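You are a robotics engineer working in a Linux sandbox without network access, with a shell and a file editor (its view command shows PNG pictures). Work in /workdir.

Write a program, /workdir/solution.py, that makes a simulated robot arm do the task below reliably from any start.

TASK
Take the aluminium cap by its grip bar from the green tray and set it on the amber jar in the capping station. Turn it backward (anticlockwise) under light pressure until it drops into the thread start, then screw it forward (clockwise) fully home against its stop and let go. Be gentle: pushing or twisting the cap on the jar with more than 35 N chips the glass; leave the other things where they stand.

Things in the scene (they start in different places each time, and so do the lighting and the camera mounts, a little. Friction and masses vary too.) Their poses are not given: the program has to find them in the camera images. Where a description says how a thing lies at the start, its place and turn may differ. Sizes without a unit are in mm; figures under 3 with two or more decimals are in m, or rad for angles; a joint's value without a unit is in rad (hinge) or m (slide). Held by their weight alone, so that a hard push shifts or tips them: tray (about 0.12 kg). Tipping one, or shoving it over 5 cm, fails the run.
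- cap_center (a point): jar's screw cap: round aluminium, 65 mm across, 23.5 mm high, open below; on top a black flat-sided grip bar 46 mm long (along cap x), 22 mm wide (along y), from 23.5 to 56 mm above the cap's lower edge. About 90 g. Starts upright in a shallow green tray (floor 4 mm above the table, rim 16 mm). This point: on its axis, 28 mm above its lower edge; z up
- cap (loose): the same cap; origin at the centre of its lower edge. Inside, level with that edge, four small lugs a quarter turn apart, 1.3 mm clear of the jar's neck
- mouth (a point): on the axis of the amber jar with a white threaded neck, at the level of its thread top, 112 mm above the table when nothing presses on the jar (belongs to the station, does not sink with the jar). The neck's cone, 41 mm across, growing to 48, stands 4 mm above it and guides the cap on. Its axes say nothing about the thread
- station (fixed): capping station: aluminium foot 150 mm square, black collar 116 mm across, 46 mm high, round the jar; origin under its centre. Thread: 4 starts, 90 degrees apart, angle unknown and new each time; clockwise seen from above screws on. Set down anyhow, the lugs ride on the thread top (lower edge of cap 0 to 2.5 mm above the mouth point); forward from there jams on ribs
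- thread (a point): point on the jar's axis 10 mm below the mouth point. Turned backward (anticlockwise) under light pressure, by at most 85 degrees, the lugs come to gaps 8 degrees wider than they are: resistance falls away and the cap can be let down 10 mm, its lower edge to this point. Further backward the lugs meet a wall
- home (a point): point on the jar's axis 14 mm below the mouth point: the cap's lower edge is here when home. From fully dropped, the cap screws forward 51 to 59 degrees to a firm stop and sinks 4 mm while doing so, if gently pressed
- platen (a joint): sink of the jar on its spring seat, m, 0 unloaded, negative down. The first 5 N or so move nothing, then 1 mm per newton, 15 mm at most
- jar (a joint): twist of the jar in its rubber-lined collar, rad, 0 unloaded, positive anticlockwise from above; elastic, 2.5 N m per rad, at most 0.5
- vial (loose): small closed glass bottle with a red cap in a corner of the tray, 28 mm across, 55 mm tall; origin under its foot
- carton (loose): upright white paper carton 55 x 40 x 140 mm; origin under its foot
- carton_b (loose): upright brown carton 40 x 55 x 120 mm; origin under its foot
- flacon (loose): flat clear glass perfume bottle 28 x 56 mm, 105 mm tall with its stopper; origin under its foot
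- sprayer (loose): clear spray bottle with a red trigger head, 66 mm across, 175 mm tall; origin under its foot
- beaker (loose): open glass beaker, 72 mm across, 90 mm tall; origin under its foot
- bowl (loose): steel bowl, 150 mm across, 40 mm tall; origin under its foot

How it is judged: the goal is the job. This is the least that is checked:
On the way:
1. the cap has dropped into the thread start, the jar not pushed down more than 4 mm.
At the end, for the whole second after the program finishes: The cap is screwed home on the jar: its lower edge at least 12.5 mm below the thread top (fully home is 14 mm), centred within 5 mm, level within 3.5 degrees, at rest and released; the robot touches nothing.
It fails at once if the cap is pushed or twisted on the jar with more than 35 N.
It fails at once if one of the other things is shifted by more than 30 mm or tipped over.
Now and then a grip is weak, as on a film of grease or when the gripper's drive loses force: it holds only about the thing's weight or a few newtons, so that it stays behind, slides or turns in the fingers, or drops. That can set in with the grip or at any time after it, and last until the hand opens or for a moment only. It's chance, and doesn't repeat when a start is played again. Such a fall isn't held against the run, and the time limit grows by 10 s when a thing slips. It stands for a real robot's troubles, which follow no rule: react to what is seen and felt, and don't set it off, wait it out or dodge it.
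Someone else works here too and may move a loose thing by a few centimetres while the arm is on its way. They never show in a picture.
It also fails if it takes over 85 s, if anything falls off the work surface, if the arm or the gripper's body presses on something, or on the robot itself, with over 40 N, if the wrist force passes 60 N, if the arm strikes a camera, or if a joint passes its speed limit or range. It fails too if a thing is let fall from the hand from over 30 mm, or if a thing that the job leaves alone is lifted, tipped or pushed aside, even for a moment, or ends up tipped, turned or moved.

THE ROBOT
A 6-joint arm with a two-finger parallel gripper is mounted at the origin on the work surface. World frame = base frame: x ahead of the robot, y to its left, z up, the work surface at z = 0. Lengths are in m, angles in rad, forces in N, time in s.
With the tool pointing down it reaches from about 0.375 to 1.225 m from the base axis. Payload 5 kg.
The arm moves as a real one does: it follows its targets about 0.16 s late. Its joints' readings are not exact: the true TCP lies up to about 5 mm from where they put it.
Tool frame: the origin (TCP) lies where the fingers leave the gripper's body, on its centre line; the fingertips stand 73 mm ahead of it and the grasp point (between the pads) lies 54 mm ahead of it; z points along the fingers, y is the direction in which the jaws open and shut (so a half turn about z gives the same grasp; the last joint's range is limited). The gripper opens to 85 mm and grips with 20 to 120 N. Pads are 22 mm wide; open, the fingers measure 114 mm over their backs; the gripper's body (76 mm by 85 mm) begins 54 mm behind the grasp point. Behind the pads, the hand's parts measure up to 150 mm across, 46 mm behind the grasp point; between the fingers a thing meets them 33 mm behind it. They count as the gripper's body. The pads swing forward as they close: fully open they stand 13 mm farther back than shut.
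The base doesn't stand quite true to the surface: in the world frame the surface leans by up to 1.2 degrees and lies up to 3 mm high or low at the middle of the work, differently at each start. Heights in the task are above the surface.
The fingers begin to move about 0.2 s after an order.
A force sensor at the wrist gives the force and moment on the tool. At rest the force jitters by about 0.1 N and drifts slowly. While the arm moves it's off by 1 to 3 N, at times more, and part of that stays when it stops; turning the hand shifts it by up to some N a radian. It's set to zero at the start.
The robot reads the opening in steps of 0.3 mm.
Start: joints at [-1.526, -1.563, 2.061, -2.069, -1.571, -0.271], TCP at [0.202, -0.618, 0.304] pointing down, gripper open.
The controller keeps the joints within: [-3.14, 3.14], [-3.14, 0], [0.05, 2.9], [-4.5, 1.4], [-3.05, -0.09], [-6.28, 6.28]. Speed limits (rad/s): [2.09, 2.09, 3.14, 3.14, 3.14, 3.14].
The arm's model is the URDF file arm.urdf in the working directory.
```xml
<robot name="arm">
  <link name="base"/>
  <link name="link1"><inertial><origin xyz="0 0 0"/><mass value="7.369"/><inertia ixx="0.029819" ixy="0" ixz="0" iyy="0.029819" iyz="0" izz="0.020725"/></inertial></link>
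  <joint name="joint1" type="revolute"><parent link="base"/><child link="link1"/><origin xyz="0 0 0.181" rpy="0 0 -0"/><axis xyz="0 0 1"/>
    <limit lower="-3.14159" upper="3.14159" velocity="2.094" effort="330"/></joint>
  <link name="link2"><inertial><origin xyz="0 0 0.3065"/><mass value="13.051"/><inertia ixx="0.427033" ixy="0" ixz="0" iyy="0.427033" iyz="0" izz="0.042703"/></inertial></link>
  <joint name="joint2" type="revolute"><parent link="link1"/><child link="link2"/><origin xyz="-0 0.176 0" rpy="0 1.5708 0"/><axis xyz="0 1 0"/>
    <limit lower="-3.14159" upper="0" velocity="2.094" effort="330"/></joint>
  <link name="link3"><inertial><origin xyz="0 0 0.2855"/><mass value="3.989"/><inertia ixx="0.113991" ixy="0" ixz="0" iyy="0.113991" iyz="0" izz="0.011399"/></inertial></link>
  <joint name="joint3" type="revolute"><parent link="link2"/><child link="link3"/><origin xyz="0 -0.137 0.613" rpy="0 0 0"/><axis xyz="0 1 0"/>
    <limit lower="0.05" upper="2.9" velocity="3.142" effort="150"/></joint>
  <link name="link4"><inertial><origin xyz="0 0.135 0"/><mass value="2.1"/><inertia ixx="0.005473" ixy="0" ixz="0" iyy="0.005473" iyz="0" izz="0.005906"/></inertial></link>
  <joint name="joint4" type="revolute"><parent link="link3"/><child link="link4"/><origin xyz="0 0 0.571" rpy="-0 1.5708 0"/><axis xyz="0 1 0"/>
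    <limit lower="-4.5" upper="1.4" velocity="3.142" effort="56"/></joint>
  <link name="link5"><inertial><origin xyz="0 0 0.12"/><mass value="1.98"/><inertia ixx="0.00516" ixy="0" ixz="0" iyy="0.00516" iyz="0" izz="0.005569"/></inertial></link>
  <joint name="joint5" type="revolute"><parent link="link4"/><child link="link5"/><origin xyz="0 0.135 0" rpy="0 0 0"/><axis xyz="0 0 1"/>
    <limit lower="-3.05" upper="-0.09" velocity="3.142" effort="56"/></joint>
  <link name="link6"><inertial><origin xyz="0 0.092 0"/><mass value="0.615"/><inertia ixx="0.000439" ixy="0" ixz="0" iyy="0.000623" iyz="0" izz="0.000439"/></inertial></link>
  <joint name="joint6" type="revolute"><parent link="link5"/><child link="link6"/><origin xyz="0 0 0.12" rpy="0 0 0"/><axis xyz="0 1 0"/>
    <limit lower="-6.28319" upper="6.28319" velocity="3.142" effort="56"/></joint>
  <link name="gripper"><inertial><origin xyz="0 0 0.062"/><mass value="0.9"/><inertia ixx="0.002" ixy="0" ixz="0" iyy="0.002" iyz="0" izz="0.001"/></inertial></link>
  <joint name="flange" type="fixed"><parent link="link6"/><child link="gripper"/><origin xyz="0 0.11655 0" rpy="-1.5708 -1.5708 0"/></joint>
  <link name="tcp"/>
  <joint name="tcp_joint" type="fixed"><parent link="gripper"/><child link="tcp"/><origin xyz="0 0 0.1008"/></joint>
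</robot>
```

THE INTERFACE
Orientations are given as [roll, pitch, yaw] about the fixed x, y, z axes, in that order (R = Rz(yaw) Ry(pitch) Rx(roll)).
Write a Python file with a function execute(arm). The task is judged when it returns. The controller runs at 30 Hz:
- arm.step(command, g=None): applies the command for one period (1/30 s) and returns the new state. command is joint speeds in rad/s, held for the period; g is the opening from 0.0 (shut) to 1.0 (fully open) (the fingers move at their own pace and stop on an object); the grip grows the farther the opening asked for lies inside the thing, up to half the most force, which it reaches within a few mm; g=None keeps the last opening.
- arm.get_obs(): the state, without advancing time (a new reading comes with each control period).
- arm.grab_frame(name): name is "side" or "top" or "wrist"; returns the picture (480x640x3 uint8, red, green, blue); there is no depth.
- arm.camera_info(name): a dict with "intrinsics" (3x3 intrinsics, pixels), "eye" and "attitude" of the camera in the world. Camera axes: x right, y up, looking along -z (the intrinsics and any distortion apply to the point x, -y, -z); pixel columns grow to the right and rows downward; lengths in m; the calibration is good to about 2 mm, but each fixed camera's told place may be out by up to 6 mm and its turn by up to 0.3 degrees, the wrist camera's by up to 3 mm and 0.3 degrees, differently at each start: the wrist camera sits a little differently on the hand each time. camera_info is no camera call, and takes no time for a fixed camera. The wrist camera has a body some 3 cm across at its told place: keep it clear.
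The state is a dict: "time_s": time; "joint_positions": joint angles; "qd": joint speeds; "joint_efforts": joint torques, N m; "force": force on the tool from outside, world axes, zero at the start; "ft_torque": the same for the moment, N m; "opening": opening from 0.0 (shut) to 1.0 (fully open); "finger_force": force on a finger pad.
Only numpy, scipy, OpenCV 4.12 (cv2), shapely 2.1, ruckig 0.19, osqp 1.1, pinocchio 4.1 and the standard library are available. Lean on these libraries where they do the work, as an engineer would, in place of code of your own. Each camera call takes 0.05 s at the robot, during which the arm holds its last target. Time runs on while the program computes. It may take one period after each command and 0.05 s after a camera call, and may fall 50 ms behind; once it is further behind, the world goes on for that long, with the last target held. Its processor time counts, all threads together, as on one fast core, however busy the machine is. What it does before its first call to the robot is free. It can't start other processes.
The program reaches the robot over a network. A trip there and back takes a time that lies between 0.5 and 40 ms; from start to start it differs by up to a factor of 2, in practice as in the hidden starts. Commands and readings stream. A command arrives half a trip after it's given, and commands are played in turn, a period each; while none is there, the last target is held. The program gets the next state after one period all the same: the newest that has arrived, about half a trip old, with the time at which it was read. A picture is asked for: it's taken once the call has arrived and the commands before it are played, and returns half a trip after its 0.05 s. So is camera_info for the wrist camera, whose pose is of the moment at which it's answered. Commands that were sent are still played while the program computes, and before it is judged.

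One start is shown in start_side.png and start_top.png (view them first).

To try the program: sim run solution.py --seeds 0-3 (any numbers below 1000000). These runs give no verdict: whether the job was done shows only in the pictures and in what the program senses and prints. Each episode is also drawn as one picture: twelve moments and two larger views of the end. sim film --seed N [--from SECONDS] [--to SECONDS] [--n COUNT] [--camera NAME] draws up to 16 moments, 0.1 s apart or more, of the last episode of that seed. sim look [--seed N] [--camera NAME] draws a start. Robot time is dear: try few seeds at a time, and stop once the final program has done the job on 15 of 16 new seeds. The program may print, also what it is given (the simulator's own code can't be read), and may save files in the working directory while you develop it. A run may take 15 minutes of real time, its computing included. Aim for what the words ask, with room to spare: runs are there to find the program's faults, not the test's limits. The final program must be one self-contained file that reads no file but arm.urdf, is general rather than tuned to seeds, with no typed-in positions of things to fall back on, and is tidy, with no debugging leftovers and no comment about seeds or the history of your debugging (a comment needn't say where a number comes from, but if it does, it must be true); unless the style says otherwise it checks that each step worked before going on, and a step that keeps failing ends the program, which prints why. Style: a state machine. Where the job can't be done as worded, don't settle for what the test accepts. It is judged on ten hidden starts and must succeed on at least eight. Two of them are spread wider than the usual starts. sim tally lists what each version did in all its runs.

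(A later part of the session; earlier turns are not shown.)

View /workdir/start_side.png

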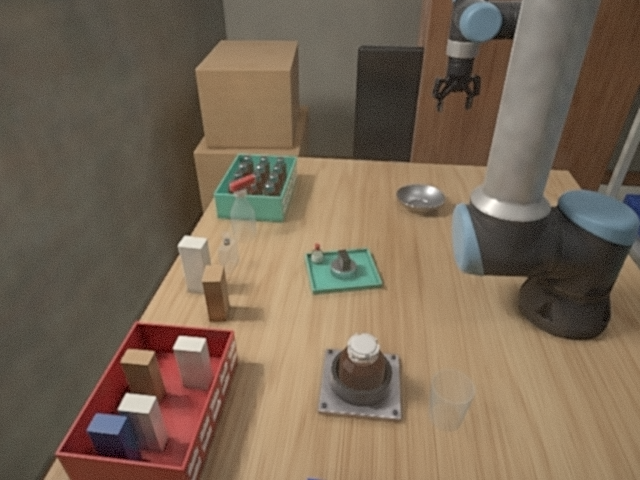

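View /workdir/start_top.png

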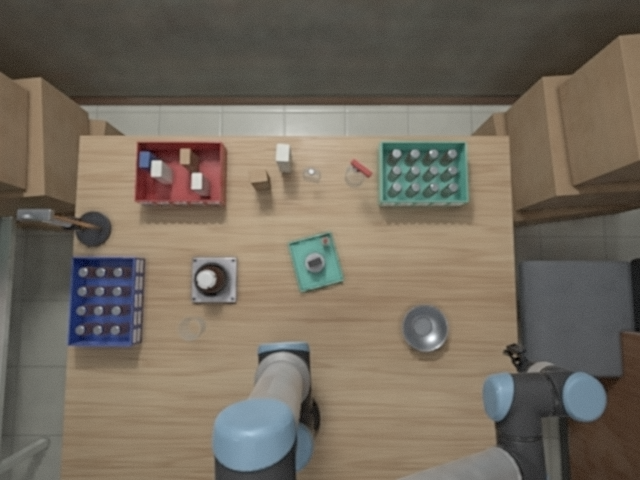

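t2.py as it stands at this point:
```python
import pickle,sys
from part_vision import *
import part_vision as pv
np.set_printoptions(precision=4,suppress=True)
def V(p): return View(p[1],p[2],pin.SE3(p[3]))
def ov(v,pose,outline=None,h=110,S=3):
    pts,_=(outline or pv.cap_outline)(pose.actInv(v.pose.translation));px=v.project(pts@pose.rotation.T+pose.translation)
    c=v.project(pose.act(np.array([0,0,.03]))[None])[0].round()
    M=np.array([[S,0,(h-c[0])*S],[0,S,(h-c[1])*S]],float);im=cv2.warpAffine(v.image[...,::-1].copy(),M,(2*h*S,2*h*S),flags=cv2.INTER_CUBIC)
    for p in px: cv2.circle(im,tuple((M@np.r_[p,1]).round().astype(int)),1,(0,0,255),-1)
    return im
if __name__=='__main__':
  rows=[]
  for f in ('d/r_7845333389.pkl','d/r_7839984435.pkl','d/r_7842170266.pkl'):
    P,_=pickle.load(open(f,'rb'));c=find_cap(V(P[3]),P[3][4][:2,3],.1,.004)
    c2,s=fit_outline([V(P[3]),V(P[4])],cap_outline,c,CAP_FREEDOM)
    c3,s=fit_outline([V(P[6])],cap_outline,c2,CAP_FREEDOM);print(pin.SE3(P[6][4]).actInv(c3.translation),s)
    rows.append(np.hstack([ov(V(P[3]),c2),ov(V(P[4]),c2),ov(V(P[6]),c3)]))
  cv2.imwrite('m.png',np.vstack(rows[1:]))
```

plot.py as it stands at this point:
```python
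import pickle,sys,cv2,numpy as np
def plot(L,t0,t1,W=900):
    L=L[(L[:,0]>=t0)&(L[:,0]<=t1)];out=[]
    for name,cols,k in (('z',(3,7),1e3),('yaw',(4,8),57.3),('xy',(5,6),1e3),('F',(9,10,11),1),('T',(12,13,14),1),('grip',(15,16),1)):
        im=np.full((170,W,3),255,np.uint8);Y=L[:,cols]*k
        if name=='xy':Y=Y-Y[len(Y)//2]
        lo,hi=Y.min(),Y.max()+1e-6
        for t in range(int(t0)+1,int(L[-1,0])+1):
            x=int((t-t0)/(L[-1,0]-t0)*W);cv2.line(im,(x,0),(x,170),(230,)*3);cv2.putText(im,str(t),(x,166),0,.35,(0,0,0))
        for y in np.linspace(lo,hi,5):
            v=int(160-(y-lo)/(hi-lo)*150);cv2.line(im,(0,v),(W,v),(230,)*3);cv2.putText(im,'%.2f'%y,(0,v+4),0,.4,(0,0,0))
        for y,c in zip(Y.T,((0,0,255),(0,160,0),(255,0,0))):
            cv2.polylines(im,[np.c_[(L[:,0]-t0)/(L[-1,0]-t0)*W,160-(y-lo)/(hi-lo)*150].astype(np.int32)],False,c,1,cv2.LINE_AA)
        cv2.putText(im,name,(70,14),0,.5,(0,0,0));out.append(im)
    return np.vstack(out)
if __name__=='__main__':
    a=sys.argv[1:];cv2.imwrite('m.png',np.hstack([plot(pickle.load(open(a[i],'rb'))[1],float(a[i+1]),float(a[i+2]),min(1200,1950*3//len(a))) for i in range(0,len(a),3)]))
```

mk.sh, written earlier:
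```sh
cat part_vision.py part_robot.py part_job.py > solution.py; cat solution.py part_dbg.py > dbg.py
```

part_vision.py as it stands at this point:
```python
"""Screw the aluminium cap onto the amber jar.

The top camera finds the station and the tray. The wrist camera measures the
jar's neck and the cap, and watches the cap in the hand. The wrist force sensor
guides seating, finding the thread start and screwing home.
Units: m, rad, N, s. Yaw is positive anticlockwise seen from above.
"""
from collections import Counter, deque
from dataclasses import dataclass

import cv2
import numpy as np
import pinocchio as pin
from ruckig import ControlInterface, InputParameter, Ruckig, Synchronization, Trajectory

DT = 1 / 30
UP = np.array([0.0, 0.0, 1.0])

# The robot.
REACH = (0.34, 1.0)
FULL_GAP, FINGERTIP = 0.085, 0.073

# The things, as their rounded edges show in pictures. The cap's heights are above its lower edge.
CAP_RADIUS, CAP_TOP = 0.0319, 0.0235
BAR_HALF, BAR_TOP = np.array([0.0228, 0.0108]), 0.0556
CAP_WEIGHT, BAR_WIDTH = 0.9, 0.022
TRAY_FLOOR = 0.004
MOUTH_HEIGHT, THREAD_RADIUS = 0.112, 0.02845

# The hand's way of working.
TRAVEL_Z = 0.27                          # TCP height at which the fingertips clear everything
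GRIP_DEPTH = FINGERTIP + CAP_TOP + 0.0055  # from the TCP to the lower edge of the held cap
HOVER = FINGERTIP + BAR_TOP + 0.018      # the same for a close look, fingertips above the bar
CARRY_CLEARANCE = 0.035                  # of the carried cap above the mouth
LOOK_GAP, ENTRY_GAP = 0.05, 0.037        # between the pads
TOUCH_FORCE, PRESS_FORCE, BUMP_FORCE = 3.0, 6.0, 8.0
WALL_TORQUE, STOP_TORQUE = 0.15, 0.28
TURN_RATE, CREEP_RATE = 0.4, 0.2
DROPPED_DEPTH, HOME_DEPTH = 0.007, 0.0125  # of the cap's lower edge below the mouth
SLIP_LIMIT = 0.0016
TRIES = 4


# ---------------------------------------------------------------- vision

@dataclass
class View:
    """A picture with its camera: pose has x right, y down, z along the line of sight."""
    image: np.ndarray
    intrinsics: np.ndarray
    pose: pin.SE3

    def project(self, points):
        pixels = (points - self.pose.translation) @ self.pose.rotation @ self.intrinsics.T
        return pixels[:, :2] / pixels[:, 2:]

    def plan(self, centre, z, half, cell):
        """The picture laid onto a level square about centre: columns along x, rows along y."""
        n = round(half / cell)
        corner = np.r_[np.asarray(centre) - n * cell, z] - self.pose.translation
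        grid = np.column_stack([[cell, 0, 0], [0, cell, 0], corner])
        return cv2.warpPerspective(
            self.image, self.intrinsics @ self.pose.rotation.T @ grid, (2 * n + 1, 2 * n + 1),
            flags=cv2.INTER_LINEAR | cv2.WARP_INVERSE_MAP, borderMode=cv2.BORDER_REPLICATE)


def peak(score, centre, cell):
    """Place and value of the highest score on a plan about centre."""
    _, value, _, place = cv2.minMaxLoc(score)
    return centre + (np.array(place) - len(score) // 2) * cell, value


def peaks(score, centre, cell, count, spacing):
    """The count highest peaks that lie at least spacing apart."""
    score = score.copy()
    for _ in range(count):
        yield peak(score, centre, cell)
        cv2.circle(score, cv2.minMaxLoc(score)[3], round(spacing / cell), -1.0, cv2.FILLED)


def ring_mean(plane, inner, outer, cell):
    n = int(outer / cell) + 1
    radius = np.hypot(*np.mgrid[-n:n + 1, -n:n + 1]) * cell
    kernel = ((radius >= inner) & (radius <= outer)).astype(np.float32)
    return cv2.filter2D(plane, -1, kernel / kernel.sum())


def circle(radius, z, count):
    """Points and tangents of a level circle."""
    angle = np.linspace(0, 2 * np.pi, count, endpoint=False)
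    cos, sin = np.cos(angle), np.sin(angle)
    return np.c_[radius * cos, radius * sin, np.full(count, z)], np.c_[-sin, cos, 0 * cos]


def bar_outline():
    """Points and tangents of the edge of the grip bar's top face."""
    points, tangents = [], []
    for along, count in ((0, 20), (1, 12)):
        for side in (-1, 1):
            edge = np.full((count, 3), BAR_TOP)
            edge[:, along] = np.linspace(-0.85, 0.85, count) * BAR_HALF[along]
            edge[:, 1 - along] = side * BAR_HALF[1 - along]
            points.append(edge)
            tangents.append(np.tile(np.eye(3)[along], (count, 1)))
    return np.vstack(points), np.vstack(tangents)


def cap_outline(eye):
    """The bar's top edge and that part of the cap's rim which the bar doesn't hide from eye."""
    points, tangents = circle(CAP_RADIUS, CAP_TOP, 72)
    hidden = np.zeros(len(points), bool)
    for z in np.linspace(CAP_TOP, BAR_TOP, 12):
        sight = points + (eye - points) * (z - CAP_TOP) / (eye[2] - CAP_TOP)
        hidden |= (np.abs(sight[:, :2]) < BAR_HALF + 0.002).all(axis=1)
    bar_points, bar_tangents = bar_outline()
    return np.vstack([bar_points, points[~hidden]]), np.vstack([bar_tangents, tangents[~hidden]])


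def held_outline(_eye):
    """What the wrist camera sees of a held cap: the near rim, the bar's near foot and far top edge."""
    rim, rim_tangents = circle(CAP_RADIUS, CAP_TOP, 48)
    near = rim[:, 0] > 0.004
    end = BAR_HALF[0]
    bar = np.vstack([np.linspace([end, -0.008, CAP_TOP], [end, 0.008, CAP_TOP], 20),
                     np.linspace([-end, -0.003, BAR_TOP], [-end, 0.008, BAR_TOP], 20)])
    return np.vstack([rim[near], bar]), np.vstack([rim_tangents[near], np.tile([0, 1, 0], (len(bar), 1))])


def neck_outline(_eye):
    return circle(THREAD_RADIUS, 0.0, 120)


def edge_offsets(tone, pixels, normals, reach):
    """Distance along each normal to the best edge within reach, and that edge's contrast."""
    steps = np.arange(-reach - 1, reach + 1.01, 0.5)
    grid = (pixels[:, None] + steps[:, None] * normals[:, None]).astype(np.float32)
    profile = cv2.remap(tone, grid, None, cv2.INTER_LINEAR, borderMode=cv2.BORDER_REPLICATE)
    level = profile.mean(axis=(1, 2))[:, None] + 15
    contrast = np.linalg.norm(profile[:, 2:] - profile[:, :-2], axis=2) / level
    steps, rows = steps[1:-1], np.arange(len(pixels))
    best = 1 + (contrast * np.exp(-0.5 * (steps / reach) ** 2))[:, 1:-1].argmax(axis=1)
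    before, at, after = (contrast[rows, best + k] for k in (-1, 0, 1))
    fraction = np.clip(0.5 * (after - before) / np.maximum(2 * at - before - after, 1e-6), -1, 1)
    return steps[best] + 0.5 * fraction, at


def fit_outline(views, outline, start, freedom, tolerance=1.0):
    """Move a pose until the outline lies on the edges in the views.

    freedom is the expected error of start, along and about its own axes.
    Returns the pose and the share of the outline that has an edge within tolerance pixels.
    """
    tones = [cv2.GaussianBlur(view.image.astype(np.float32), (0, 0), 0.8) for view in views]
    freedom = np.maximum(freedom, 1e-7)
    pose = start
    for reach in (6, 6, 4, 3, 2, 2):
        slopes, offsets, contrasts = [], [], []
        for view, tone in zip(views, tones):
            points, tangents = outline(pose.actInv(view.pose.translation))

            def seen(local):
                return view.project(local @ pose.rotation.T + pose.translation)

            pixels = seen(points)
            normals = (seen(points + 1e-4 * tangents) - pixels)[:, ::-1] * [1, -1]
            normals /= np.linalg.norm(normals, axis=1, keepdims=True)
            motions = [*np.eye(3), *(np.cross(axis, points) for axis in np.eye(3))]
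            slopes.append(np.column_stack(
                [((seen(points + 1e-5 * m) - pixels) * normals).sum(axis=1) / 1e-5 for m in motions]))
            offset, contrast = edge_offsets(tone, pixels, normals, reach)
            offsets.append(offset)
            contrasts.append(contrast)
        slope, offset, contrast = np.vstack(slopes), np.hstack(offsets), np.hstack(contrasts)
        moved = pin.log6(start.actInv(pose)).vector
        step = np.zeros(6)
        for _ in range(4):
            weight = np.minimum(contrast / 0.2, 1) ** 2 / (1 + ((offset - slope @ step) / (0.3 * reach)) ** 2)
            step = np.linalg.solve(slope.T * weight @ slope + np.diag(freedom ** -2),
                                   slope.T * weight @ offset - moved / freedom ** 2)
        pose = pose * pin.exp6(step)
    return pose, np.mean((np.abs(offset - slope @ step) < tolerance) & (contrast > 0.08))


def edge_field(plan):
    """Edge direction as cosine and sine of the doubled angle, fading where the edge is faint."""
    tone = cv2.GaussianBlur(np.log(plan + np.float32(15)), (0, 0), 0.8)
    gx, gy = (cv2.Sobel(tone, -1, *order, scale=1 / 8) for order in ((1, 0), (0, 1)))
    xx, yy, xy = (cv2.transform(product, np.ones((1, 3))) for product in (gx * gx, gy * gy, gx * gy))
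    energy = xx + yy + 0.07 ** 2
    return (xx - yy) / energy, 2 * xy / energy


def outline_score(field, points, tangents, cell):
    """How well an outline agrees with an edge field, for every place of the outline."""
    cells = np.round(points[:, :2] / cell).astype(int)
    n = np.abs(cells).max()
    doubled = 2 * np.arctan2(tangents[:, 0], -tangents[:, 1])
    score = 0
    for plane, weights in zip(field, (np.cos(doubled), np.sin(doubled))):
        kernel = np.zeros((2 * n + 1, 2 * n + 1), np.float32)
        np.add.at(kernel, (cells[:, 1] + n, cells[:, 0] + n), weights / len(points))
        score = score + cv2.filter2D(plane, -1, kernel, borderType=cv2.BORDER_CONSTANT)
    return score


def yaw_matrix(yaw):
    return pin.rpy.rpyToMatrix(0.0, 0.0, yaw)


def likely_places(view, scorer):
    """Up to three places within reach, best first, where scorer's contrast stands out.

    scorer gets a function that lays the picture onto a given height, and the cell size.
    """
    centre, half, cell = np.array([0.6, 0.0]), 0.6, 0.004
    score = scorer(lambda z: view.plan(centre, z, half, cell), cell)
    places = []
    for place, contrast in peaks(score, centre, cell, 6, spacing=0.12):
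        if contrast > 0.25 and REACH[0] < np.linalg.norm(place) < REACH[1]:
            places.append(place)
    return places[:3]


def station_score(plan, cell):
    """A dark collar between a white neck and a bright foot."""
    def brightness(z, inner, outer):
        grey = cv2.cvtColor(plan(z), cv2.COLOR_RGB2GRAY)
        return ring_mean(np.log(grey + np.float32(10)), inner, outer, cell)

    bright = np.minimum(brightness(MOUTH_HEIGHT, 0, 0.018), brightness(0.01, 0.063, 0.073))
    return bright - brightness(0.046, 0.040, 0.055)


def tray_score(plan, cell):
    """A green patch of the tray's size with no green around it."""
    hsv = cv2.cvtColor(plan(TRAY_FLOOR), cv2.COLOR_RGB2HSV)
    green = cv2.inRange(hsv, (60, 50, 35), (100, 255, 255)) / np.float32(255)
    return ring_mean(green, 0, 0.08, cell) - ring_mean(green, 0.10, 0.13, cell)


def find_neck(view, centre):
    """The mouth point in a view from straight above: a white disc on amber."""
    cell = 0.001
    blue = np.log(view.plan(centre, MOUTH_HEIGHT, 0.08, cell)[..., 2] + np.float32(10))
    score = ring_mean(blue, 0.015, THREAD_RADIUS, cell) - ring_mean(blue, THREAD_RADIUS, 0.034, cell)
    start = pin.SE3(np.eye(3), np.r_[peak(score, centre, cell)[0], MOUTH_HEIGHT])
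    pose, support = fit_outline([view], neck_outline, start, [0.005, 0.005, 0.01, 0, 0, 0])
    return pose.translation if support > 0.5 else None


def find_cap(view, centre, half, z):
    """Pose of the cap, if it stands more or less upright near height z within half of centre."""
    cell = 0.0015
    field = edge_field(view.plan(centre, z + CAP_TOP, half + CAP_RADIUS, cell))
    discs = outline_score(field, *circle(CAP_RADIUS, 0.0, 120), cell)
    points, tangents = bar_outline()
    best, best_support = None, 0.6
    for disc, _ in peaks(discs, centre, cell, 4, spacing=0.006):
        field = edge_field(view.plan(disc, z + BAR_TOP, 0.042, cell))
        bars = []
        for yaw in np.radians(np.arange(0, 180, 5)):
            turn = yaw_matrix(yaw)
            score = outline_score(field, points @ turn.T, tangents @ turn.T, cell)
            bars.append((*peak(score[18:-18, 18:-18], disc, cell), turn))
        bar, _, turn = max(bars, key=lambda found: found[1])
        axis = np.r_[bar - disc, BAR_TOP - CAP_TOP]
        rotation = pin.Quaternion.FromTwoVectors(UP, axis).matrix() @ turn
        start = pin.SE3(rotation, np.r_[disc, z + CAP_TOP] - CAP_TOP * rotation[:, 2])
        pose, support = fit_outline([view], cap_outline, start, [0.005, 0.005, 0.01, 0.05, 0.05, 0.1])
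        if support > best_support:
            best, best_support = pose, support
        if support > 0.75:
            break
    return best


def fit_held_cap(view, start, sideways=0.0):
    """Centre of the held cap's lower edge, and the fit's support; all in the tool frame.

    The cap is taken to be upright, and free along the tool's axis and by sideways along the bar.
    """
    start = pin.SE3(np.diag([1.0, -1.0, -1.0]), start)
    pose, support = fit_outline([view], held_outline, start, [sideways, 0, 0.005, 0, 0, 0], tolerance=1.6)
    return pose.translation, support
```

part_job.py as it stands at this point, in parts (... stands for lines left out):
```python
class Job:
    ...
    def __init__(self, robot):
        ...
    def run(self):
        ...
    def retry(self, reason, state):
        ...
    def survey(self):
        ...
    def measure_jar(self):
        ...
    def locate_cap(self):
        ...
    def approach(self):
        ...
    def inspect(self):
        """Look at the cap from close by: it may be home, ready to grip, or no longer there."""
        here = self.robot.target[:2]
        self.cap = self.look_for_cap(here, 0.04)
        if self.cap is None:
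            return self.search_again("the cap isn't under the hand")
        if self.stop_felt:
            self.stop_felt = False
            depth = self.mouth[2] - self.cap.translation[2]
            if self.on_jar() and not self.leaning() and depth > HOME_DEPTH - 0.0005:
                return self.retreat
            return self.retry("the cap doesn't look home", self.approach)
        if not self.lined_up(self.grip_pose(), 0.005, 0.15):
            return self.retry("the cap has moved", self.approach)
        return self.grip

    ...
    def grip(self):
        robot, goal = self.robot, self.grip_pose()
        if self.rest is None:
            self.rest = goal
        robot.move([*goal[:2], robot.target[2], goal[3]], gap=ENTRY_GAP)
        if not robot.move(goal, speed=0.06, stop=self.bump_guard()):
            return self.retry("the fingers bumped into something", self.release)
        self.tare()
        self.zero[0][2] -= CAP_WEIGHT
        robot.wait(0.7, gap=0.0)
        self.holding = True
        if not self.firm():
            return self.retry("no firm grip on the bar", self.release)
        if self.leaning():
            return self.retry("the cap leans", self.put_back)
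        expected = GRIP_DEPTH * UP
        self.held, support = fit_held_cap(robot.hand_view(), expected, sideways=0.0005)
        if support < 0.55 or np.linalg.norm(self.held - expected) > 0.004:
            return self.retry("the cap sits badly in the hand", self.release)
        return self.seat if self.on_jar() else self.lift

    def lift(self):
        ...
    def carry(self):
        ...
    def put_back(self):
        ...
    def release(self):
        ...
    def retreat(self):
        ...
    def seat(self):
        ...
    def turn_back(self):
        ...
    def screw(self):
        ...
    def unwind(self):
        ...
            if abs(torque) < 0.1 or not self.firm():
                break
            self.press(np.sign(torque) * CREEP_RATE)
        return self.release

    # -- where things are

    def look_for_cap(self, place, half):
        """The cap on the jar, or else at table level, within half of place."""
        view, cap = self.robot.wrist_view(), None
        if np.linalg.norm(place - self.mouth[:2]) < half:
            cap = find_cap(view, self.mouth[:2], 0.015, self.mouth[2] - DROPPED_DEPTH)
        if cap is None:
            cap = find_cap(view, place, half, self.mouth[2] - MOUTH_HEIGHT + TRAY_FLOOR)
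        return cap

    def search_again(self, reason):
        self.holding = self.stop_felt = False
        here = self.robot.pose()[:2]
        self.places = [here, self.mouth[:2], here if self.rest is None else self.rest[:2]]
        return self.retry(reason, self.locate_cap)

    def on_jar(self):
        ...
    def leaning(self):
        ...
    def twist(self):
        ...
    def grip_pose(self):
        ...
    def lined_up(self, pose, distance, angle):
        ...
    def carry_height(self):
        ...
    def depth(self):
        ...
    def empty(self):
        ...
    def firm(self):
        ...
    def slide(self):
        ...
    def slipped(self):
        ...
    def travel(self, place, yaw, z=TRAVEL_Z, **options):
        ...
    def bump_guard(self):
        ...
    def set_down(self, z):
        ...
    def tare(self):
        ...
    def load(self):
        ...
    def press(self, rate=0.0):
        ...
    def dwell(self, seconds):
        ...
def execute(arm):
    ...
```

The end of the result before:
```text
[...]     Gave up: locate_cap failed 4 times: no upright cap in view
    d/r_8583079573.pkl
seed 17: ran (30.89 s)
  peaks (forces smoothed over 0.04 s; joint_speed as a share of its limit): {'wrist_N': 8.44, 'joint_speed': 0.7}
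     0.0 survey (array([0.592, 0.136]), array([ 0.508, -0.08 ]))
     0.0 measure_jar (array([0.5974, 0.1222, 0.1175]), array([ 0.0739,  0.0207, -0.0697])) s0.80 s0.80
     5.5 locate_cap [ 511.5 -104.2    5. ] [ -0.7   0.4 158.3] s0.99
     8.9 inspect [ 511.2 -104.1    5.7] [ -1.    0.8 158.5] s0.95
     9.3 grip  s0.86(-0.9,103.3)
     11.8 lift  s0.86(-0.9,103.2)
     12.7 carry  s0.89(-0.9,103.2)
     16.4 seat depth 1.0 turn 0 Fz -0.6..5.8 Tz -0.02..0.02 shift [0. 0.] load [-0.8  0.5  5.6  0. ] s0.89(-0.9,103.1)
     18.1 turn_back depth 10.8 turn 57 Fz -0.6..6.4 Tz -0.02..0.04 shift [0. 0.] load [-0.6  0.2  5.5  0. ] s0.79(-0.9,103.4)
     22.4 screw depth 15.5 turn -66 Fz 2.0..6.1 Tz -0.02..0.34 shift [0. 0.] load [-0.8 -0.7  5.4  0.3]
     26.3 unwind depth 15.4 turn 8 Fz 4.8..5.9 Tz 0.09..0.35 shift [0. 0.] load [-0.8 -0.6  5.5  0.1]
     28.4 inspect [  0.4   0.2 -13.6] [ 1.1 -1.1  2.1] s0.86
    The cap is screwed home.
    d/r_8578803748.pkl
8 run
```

```bash
cd /workdir; cat > t6.py <<'E'
from t2 import *
of=pv.fit_outline;S=[]
def f(*a,**k):
    r=of(*a,**k);S.append((*r,a[2]));return r
pv.fit_outline=f
rows=[]
for fn,k,z in (('d/r_8500595583.pkl',9,.107),('d/r_8547333897.pkl',4,.004),('d/r_8583079573.pkl',10,.109),('d/r_8583079573.pkl',11,.109)):
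    P=pickle.load(open(fn,'rb'))[0];S.clear()
    v=V(P[k]);c=find_cap(v,P[k][4][:2,3],.015,z);rows.append(np.vstack([ov(v,S[0][2],h=120,S=2),ov(v,S[0][0],h=120,S=2)]))
cv2.imwrite('m.png',np.hstack(rows))
E
python t6.py
```

View /workdir/m.png

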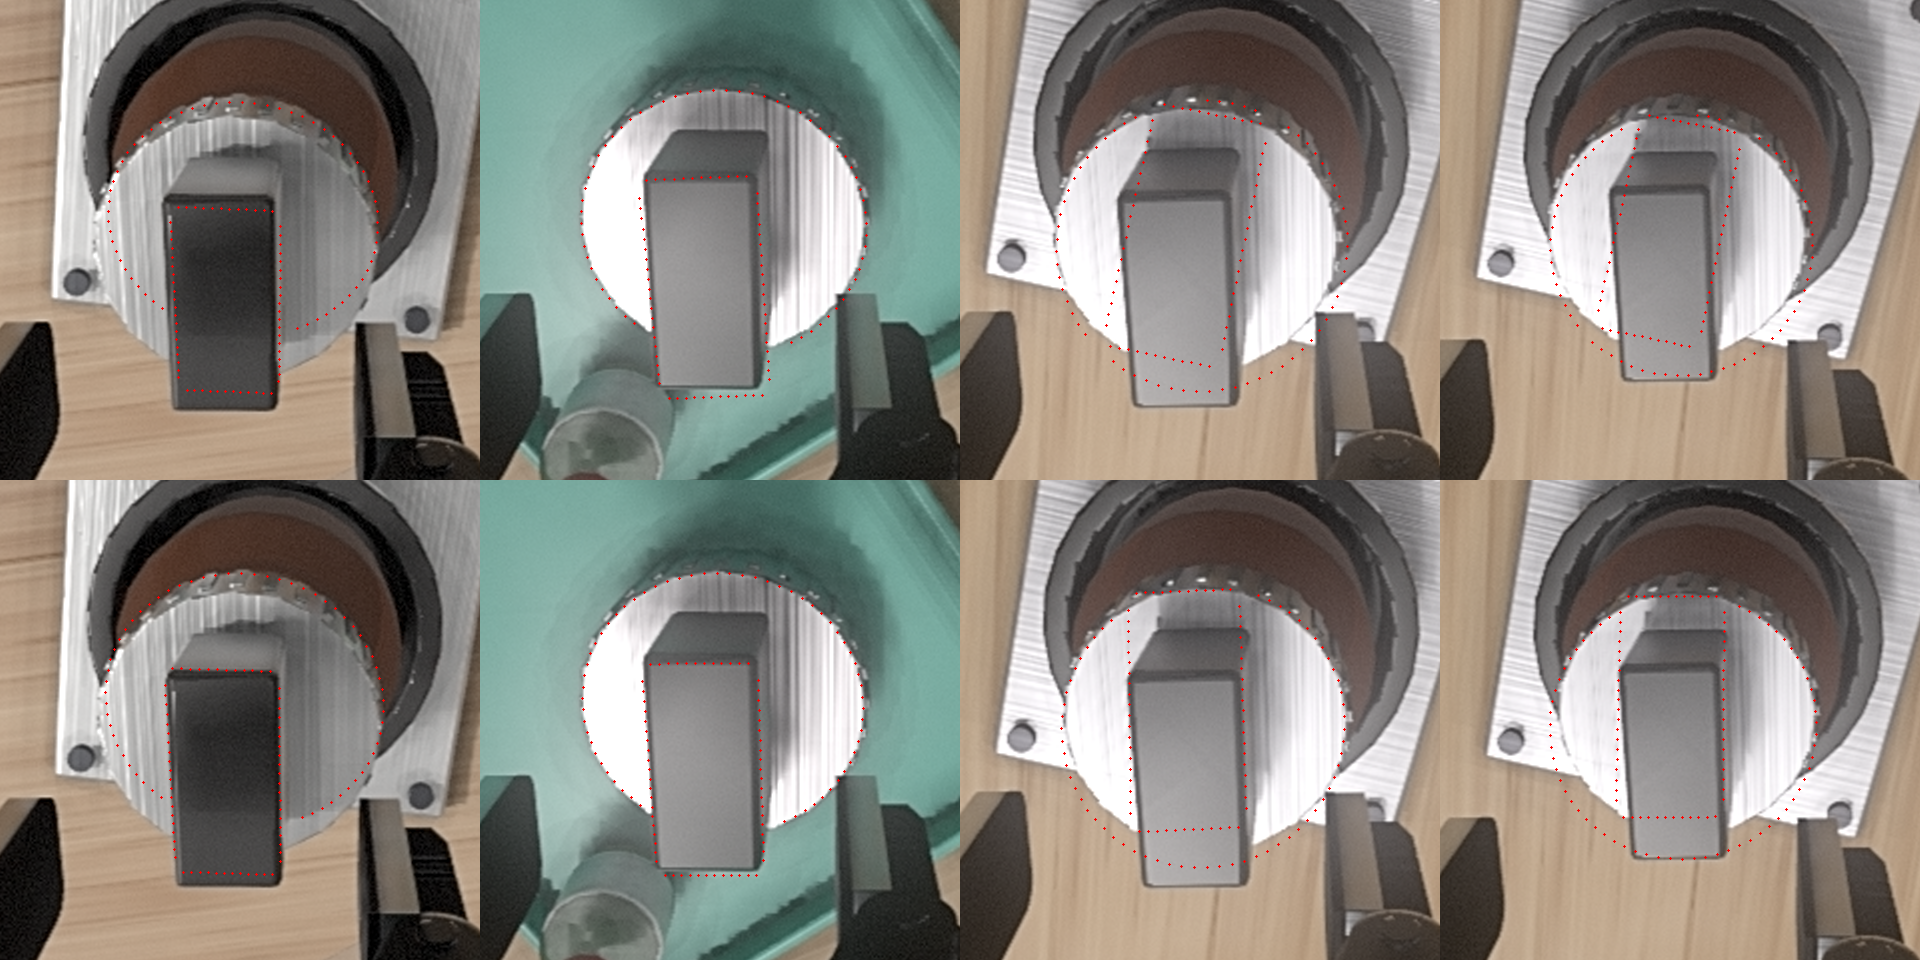

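```bash
cd /workdir; python - <<'E'
s=open('part_vision.py').read()
a=s.index('def outline_score');b=s.index('def yaw_matrix')
s=s[:a]+'''def outline_kernels(points, tangents):
    """The edge field that an outline would give on a plan of PLAN_CELL."""
    cells = np.round(points[:, :2] / PLAN_CELL).astype(int)
    n = np.abs(cells).max()
    doubled = 2 * np.arctan2(tangents[:, 0], -tangents[:, 1])
    kernels = np.zeros((2, 2 * n + 1, 2 * n + 1), np.float32)
    for kernel, weights in zip(kernels, (np.cos(doubled), np.sin(doubled))):
        np.add.at(kernel, (cells[:, 1] + n, cells[:, 0] + n), weights / len(points))
    return kernels


def agreement(field, kernels):
    """How well an outline agrees with an edge field, for every place of the outline."""
    return sum(cv2.filter2D(plane, -1, kernel, borderType=cv2.BORDER_CONSTANT)
               for plane, kernel in zip(field, kernels))


'''+s[b:]
a=s.index('def find_cap');b=s.index('def fit_held_cap')
s=s[:a]+'''PLAN_CELL = 0.0015
RIM_KERNELS = outline_kernels(*circle(CAP_RADIUS, 0.0, 120))
BAR_KERNELS = [(turn, outline_kernels(*(part @ turn.T for part in bar_outline())))
               for turn in map(yaw_matrix, np.radians(np.arange(0, 180, 6)))]


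def cap_guesses(view, centre, half, z):
    """Rough poses of a cap standing near height z, best first, upright ones before leaning ones."""
    def field(place, height, size):
        return edge_field(view.plan(place, height, size, PLAN_CELL))

    def pose(rim, bar, turn, height):
        rotation = pin.Quaternion.FromTwoVectors(UP, np.r_[bar - rim, BAR_TOP - CAP_TOP]).matrix() @ turn
        return pin.SE3(rotation, np.r_[rim, height + CAP_TOP] - CAP_TOP * rotation[:, 2])

    rims = []
    for height in z + np.array([-0.007, 0.0, 0.007]):
        score = agreement(field(centre, height + CAP_TOP, half + CAP_RADIUS), RIM_KERNELS)
        rims += [(value, rim, height) for rim, value in peaks(score, centre, PLAN_CELL, 3, spacing=0.012)]
    upright, leaning = [], []
    middle = np.s_[18:-18, 18:-18]
    for rim_value, rim, height in sorted(rims, key=lambda found: -found[0])[:6]:
        rim_score = agreement(field(rim, height + CAP_TOP, 0.042), RIM_KERNELS)[middle]
        bar_field = field(rim, height + BAR_TOP, 0.042)
        bars = [(agreement(bar_field, kernels)[middle], turn) for turn, kernels in BAR_KERNELS]
        score, turn = max(bars, key=lambda bar: (bar[0] + rim_score).max())
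        place, value = peak(score + rim_score, rim, PLAN_CELL)
        upright.append((value, pose(place, place, turn, height)))
        score, turn = max(bars, key=lambda bar: bar[0].max())
        place, value = peak(score, rim, PLAN_CELL)
        leaning.append((value + rim_value, pose(rim, place, turn, height)))
    return [guess for found in (upright, leaning) for _, guess in sorted(found, key=lambda f: -f[0])[:4]]


def find_cap(view, centre, half, z):
    """Pose of the cap, if it stands more or less upright near height z within half of centre."""
    best, best_support = None, 0.62
    for pose in cap_guesses(view, centre, half, z):
        for _ in range(2):
            pose, support = fit_outline([view], cap_outline, pose, [0.005, 0.005, 0.01, 0.05, 0.05, 0.1])
        if support > best_support:
            best, best_support = pose, support
        if support > 0.8:
            break
    return best


'''+s[b:]
open('part_vision.py','w').write(s)
E
cat > t7.py <<'E'
from t2 import *
import glob,time
cv2.setNumThreads(1)
of=pv.fit_outline;S=[]
def f(*a,**k):
    r=of(*a,**k);S.append(r[1]);return r
pv.fit_outline=f
for fn in (sys.argv[1:] or sorted(glob.glob('d/r_8*'))):
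    P,L=pickle.load(open(fn,'rb'));m=np.mean([find_neck(V(P[k]),P[k][3][:2,3]) for k in (1,2)],0);o=[]
    for p in P[3:]:
        if L[np.searchsorted(L[:,0],p[0]-1e-6),15]<40: continue
        h=p[4][:2,3];jar=np.linalg.norm(h-m[:2])<.03;S.clear();t=time.time()
        c=find_cap(V(p),m[:2],.015,m[2]-.007) if jar else find_cap(V(p),h,.14 if p[4][2,3]>.26 else .04,m[2]-.108)
        o.append('%s%s %.2f/%d %.2fs|'%('J' if jar else 'T',c and round((c.translation[2]-m[2]*jar)*1e3,1),max(S),len(S)//2,time.time()-t))
    v=V(P[1]);S.clear();find_cap(v,m[:2],.015,m[2]-.007);find_cap(v,m[:2],.14,m[2]-.108)
    print(fn[4:9],*o,'neg %.2f'%max(S))
E
python t7.py
```

```text
83029 T2.5 0.95/1 0.32s| T2.8 0.85/1 0.28s| J-14.3 0.81/2 0.30s| neg 0.54
83083 T1.2 0.98/1 0.39s| T2.1 0.89/1 0.31s| J-14.1 0.85/1 0.28s| neg 0.58
83132 T-1.7 0.98/1 0.37s| T-0.7 0.86/1 0.30s| J-9.4 0.78/8 0.44s| J-13.5 0.85/1 0.31s| neg 0.55
85005 T2.2 0.92/1 0.31s| T1.6 0.97/1 0.32s| J-0.2 0.81/4 0.33s| J-0.4 0.81/8 0.45s| J-0.2 0.81/2 0.32s| J-0.3 0.81/8 0.45s| J-0.1 0.80/8 0.44s| J-0.4 0.77/8 0.44s| J-0.1 0.80/8 0.45s| neg 0.56
85099 T6.0 0.98/1 0.33s| T6.2 0.93/1 0.29s| J-15.6 0.89/1 0.29s| neg 0.54
85121 T2.9 0.98/1 0.34s| T3.2 0.94/1 0.30s| J-15.0 0.85/1 0.30s| neg 0.40
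85195 T0.2 0.97/1 0.37s| T-0.3 0.87/1 0.32s| T-0.4 0.88/1 0.32s| J-0.3 0.85/1 0.29s| J-14.6 0.85/1 0.30s| neg 0.54
85473 T0.1 0.98/1 0.35s| T0.8 0.83/1 0.31s| T0.1 0.93/1 0.35s| T1.0 0.82/1 0.31s| T0.3 0.95/1 0.36s| T1.0 0.81/1 0.34s| T0.3 0.94/1 0.37s| T1.0 0.82/1 0.33s| neg 0.40
85588 T2.1 0.91/1 0.37s| T1.3 0.81/1 0.33s| J-13.8 0.87/1 0.32s| neg 0.54
85788 T5.0 1.00/1 0.31s| T5.7 0.94/1 0.28s| J-13.6 0.88/1 0.24s| neg 0.53
85830 T5.4 0.85/1 0.27s| T4.7 0.94/1 0.23s| J-15.0 0.76/8 0.37s| J-15.0 0.82/1 0.24s| J-15.0 0.84/1 0.24s| TNone 0.32/8 0.37s| J-15.3 0.81/1 0.22s| neg 0.55
```

```bash
cd /workdir; python plot.py d/r_8519582154.pkl 10 26 d/r_8500595583.pkl 11.5 20.5
```

View /workdir/m.png

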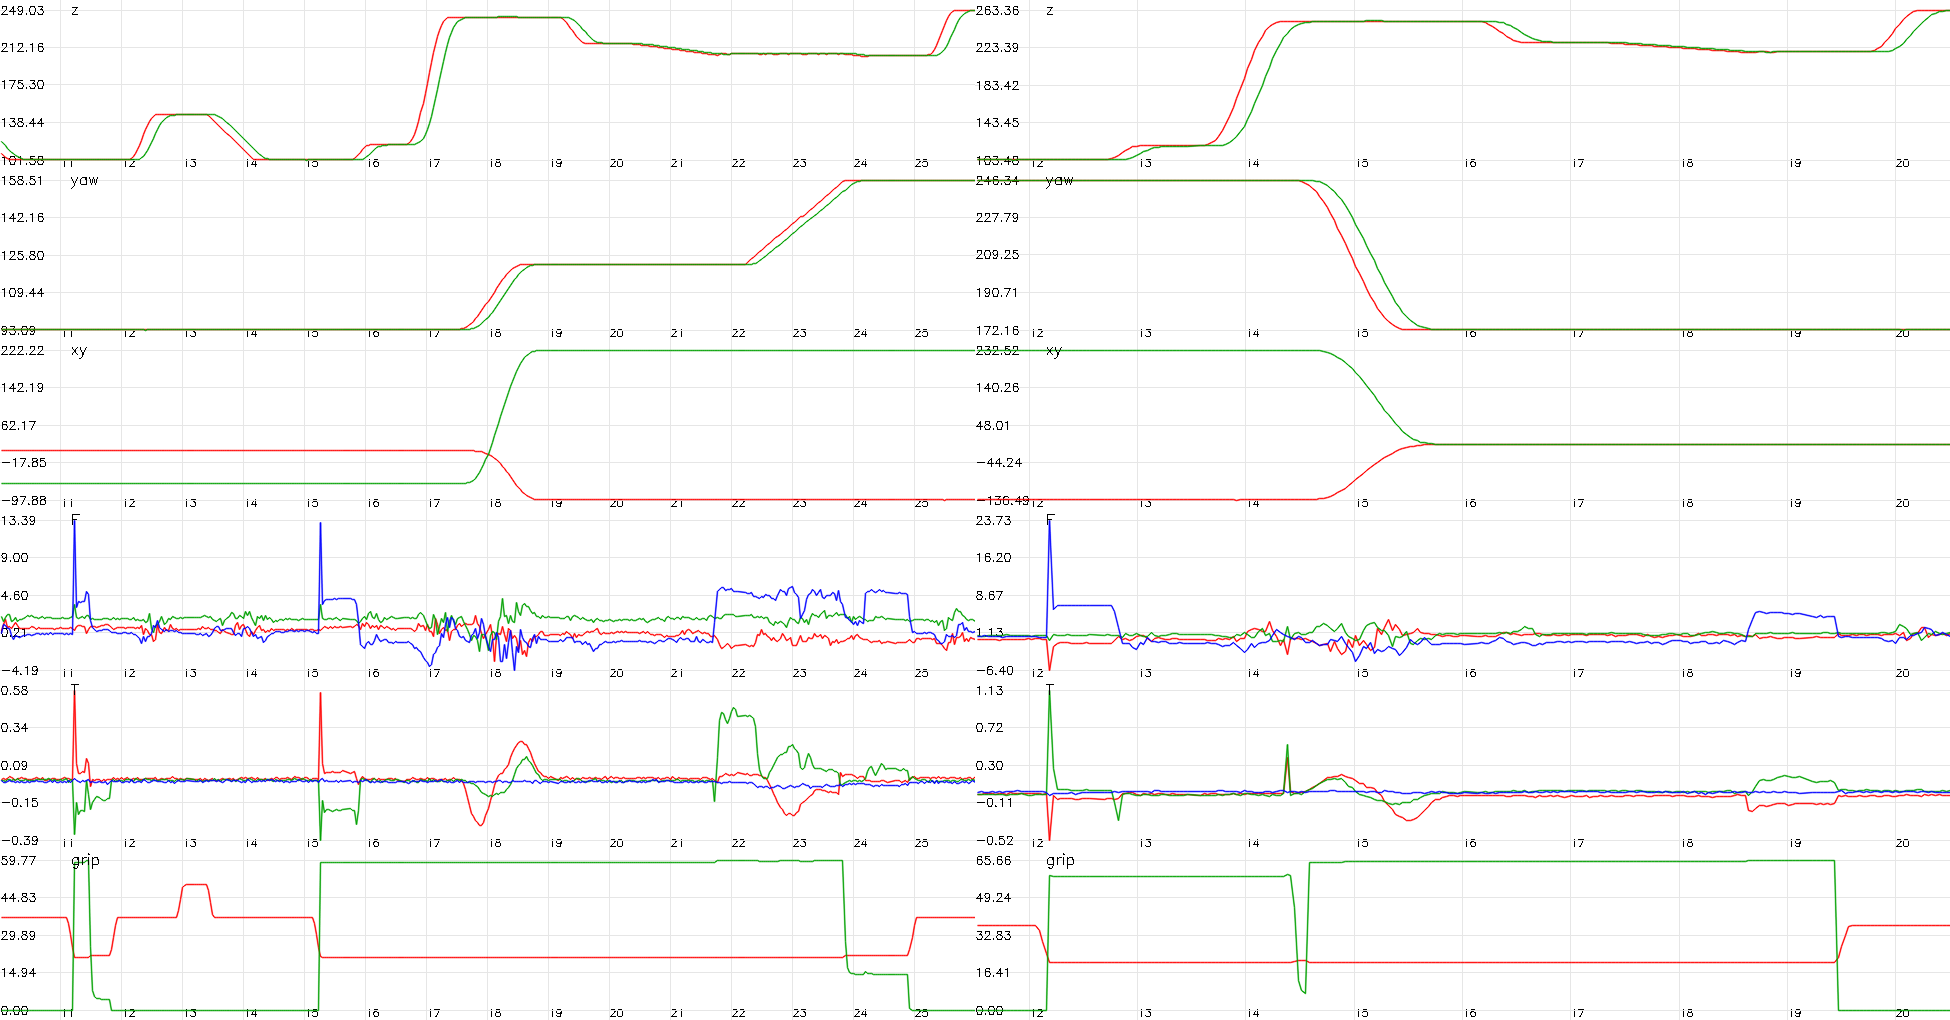

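```bash
cd /workdir; python - <<'E'
s=open('part_vision.py').read()
s=s.replace('''def find_cap(view, centre, half, z):
    """Pose of the cap, if it stands more or less upright near height z within half of centre."""
    best, best_support = None, 0.62
    for pose in cap_guesses(view, centre, half, z):''','''def fit_cap(view, guesses):
    """Pose of the cap from the first guess that fits well, or else from the best that fits at all."""
    best, best_support = None, 0.66
    for pose in guesses:''').replace("if support > 0.8:","if support > 0.78:")
s=s.replace('''    return [guess for found in (upright, leaning) for _, guess in sorted(found, key=lambda f: -f[0])[:4]]
''','''    for found in (upright, leaning):
        yield from (guess for _, guess in sorted(found, key=lambda f: -f[0])[:4])
''')
s=s.replace("from dataclasses import dataclass\n","from dataclasses import dataclass\nfrom itertools import chain\n")
open('part_vision.py','w').write(s)
s=open('part_job.py').read()
a=s.index('    def look_for_cap');b=s.index('    def search_again')
s=s[:a]+'''    def look_for_cap(self, place, half, expected=()):
        """The cap where expected, on the jar, or else at table level within half of place."""
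        view, guesses = self.robot.wrist_view(), [expected]
        if np.linalg.norm(place - self.mouth[:2]) < half:
            guesses.append(cap_guesses(view, self.mouth[:2], 0.015, self.mouth[2] - DROPPED_DEPTH))
        guesses.append(cap_guesses(view, place, half, self.mouth[2] - MOUTH_HEIGHT + TRAY_FLOOR))
        return fit_cap(view, chain(*guesses))

'''+s[b:]
s=s.replace('''        here = self.robot.target[:2]
        self.cap = self.look_for_cap(here, 0.04)
''','''        hand = self.robot.target
        below = pin.SE3(yaw_matrix(hand[3]), hand[:3] - HOVER * UP)
        self.cap = self.look_for_cap(hand[:2], 0.05, [below])
''')
s=s.replace('''        robot.wait(0.7, gap=0.0)
''','''        for gap in np.linspace(BAR_WIDTH + 0.006, BAR_WIDTH - 0.006, 12):
            robot.step(gap=gap)
        robot.wait(0.4, gap=0.0)
''')
open('part_job.py','w').write(s)
E
sh mk.sh
cat > part_inj.py <<'E'
_inj={'t0':None,'done':False}
_st2=Robot.step;_c=Job.carry
def _carry(s):
    if _inj['t0'] is None:
        import os
        _inj['t0']=s.robot.obs['time_s'];_inj['d']=DELAYS[int(s.mouth[0]*1e5)%len(DELAYS)];print('INJECT',_inj['d'])
    return _c(s)
_carry.__name__='carry';Job.carry=_carry
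def _step2(s,target=None,gap=None):
    if _inj['t0'] is not None and not _inj['done']:
        t=s.obs['time_s']-_inj['t0']-_inj['d']
        if t>.3: gap=0.;_inj['done']=True
        elif t>0: gap=.0235
    _st2(s,target,gap)
Robot.step=_step2
E
for p in "0.6 20" "1.1 21" "1.4 22" "2.0 23"; do set -- $p; (cat dbg.py; echo "DELAYS=[$1]"; cat part_inj.py) > inj.py; sim run inj.py --seeds $2 | grep -v -e printed -e survey -e measure_jar; done
```

```text
seed 20: ran (41.76 s, 1.26 s of it while the program computed)
  peaks (forces smoothed over 0.04 s; joint_speed as a share of its limit): {'wrist_N': 6.61, 'joint_speed': 0.7}
     4.9 locate_cap [453.7  30.    1.5] [ -1.6   1.3 151.1] s0.83 s0.83
     8.7 inspect [454.   29.8   1.5] [  0.3   2.3 151.5] s0.90 s0.90
     9.1 grip  s0.90(-0.6,102.8)
     11.8 lift  s0.90(-0.6,102.8)
    INJECT 0.6
    14.6 s, carry: the cap fell
     12.7 carry 
    15.7 s, locate_cap: no upright cap in view
     14.6 locate_cap  s0.26 s0.26 s0.26 s0.26 s0.26 s0.26 s0.21 s0.26 s0.25 s0.23 s0.37 s0.40 s0.21 s0.21 s0.27 s0.29 s0.49 s0.48 s0.50 s0.48 s0.25 s0.30 s0.51 s0.48 s0.62 s0.64 s0.64 s0.65 s0.65 s0.65 s0.38 s0.41
    17.3 s, locate_cap: no upright cap in view
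     15.7 locate_cap  s0.31 s0.28 s0.34 s0.32 s0.28 s0.28 s0.31 s0.28 s0.24 s0.30 s0.23 s0.23 s0.26 s0.31 s0.26 s0.29 s0.38 s0.39 s0.38 s0.39 s0.37 s0.42 s0.37 s0.42 s0.24 s0.28 s0.31 s0.32 s0.31 s0.34 s0.24 s0.25
     17.3 locate_cap [436.    9.3   1.9] [  1.2   1.7 166.7] s0.95 s0.95
     21.0 inspect [435.4   9.7   2. ] [  0.9   2.  166.7] s0.91 s0.91
     21.4 grip  s0.89(-0.7,103.1)
     24.1 lift  s0.94(-0.7,103.1)
     25.0 carry  s0.89(-0.7,102.9)
     28.6 seat depth 0.7 turn 0 Fz -0.4..6.1 Tz -0.01..0.02 shift [0. 0.] load [-1.4  1.3  5.9  0. ] s0.89(-0.7,102.9)
     30.2 turn_back depth 10.8 turn 29 Fz -0.4..6.2 Tz -0.04..0.03 shift [0. 0.] load [-2.2  0.5  5.7  0. ] s0.89(-0.7,102.9)
     33.3 screw depth 15.1 turn -64 Fz 1.0..6.7 Tz -0.02..0.35 shift [-0.  0.] load [-0.6  2.3  5.6  0.4]
     37.1 unwind depth 15.3 turn 8 Fz 4.8..6.4 Tz 0.09..0.35 shift [-0.  0.] load [-0.6  2.3  5.7  0.1]
     39.2 inspect [  0.8  -1.1 -14.2] [ -0.4   2.4 119.1] s0.81 s0.83
    The cap is screwed home.
    d/r_8820060131.pkl
seed 20 drawn, picture: /workdir/pics/film_19_20.png
1 run
seed 21: ran (22.93 s, 1.98 s of it while the program computed)
  peaks (forces smoothed over 0.04 s; joint_speed as a share of its limit): {'wrist_N': 4.69, 'joint_speed': 0.7}
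     5.4 locate_cap [662.  -24.7   2.1] [  0.7  -0.7 169.9] s0.98 s0.98
     9.2 inspect [662.5 -24.4   3.4] [  0.2   0.1 170.1] s0.85 s0.87
     9.6 grip  s0.87(-0.5,102.6)
     12.2 lift  s0.87(-0.5,102.6)
    INJECT 1.1
    14.9 s, carry: the cap fell
     13.0 carry 
    16.1 s, locate_cap: no upright cap in view
     14.9 locate_cap  s0.40 s0.42 s0.36 s0.38 s0.37 s0.48 s0.36 s0.38 s0.45 s0.46 s0.40 s0.30 s0.24 s0.22 s0.26 s0.32 s0.45 s0.34 s0.41 s0.34 s0.38 s0.40 s0.45 s0.34 s0.37 s0.40 s0.38 s0.41 s0.31 s0.45 s0.29 s0.32
    17.4 s, locate_cap: no upright cap in view
     16.1 locate_cap  s0.42 s0.40 s0.37 s0.37 s0.42 s0.40 s0.37 s0.37 s0.43 s0.41 s0.26 s0.28 s0.37 s0.37 s0.26 s0.30 s0.42 s0.48 s0.38 s0.36 s0.42 s0.48 s0.42 s0.42 s0.28 s0.40 s0.37 s0.43 s0.25 s0.26 s0.32 s0.36
    19.4 s, locate_cap: no upright cap in view
     17.4 locate_cap  s0.40 s0.35 s0.32 s0.36 s0.34 s0.38 s0.39 s0.37 s0.41 s0.39 s0.31 s0.47 s0.31 s0.34 s0.33 s0.35
    21.0 s, locate_cap: no upright cap in view
     19.4 locate_cap  s0.41 s0.41 s0.32 s0.31 s0.40 s0.45 s0.40 s0.45 s0.35 s0.33 s0.46 s0.48 s0.27 s0.25 s0.27 s0.25 s0.45 s0.40 s0.41 s0.39 s0.42 s0.40 s0.45 s0.40 s0.37 s0.39 s0.32 s0.44 s0.32 s0.43 s0.36 s0.38
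    Gave up: locate_cap failed 4 times: no upright cap in view
    d/r_8882707388.pkl
seed 21 drawn, picture: /workdir/pics/film_20_21.png
1 run
seed 22: ran (41.93 s, 0.38 s of it while the program computed)
  peaks (forces smoothed over 0.04 s; joint_speed as a share of its limit): {'wrist_N': 5.0, 'joint_speed': 0.7}
     4.9 locate_cap [548.9 136.6  -0.4] [  0.7   0.4 134.8] s0.95 s0.95
     8.6 inspect [548.3 136.3  -0.5] [  0.6   0.1 134.9] s0.81 s0.81
     8.9 grip  s0.79(0.6,101.1)
     11.6 lift  s0.87(0.6,100.9)
    INJECT 1.4
    14.7 s, carry: the cap fell
     12.4 carry 
     14.7 locate_cap [581.3 -59.   -3.2] [  0.2   0.2 120.1] s0.34 s0.31 s0.35 s0.38 s0.31 s0.28 s0.35 s0.38 s0.23 s0.27 s0.26 s0.28 s0.37 s0.37 s0.31 s0.31 s0.95 s0.96
     17.8 inspect [580.8 -59.5  -3. ] [  0.6   0.2 120.2] s0.84 s0.84
     18.2 grip  s0.89(-0.3,102.0)
     20.9 lift  s0.89(-0.3,102.0)
     21.7 carry  s0.68(-0.3,101.9)
    28.6 s, seat: the cap slips in the fingers
     25.1 seat depth 12.8 turn 0 Fz -0.5..5.7 Tz -0.01..0.02 shift [0. 0.] load [-1.2 -0.5  5.5  0. ] s0.90(-0.3,99.4)
     30.1 inspect [-0.4 -0.4 -9.6] [  0.6   0.6 107.6] s0.82 s0.81
     30.1 grip  s0.89(-1.2,103.2)
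     32.7 seat depth 11.0 turn 0 Fz 3.8..5.7 Tz -0.01..0.00 shift [0. 0.] load [-1.4  0.6  5.5  0. ] s0.86(-1.2,103.3)
     33.2 screw depth 15.3 turn -67 Fz 1.7..6.5 Tz -0.01..0.37 shift [0. 0.] load [-1.6 -0.3  5.1  0.4]
     37.3 unwind depth 15.4 turn 9 Fz 5.1..5.9 Tz 0.09..0.37 shift [0. 0.] load [-1.5 -0.1  5.7  0.1]
     39.4 inspect [ -0.1  -0.8 -14.3] [-0.4  0.7 50.8] s0.85 s0.85
    The cap is screwed home.
    d/r_8986926950.pkl
seed 22 drawn, picture: /workdir/pics/film_21_22.png
1 run
seed 23: ran (24.85 s, 1.68 s of it while the program computed)
  peaks (forces smoothed over 0.04 s; joint_speed as a share of its limit): {'wrist_N': 6.85, 'joint_speed': 0.7}
     5.7 locate_cap [ 498.9 -164.1    8.2] [-1.3  0.1 20.1] s0.98 s0.98
     10.0 inspect [ 500.  -163.3    8.1] [   1.2    1.6 -159.6] s0.94 s0.94
     10.5 grip  s0.84(-0.4,102.4)
     13.2 lift  s0.83(-0.4,102.4)
    INJECT 2.0
    17.0 s, carry: the cap fell
     14.1 carry  s0.33(-0.4,101.0) s0.25(-0.4,108.0) s0.30(-0.4,98.1) s0.30(-0.4,110.2) s0.32(-0.4,115.5) s0.33(-0.4,117.7)
    17.9 s, locate_cap: no upright cap in view
     17.0 locate_cap  s0.47 s0.41 s0.46 s0.44 s0.46 s0.44 s0.22 s0.26 s0.24 s0.28 s0.41 s0.35 s0.22 s0.26 s0.45 s0.45 s0.42 s0.46 s0.41 s0.45 s0.33 s0.36 s0.26 s0.27 s0.28 s0.33 s0.35 s0.38 s0.25 s0.41 s0.27 s0.34
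    18.6 s, locate_cap: no upright cap in view
     17.9 locate_cap  s0.44 s0.45 s0.43 s0.43 s0.43 s0.43 s0.32 s0.36 s0.31 s0.29 s0.31 s0.30 s0.24 s0.25 s0.45 s0.44 s0.42 s0.44 s0.44 s0.41 s0.34 s0.38 s0.27 s0.30 s0.29 s0.33 s0.35 s0.35 s0.21 s0.37 s0.31 s0.38
    20.9 s, locate_cap: no upright cap in view
     18.6 locate_cap  s0.31 s0.34 s0.28 s0.28 s0.30 s0.33 s0.24 s0.23 s0.34 s0.32 s0.42 s0.38 s0.32 s0.37 s0.20 s0.25
    23.0 s, locate_cap: no upright cap in view
     20.9 locate_cap  s0.42 s0.42 s0.42 s0.40 s0.42 s0.40 s0.33 s0.37 s0.36 s0.35 s0.23 s0.24 s0.34 s0.33 s0.29 s0.27 s0.42 s0.42 s0.44 s0.45 s0.33 s0.38 s0.30 s0.29 s0.35 s0.44 s0.26 s0.22 s0.25 s0.24 s0.23 s0.39
    Gave up: locate_cap failed 4 times: no upright cap in view
    d/r_9048711440.pkl
seed 23 drawn, picture: /workdir/pics/film_22_23.png
1 run
```

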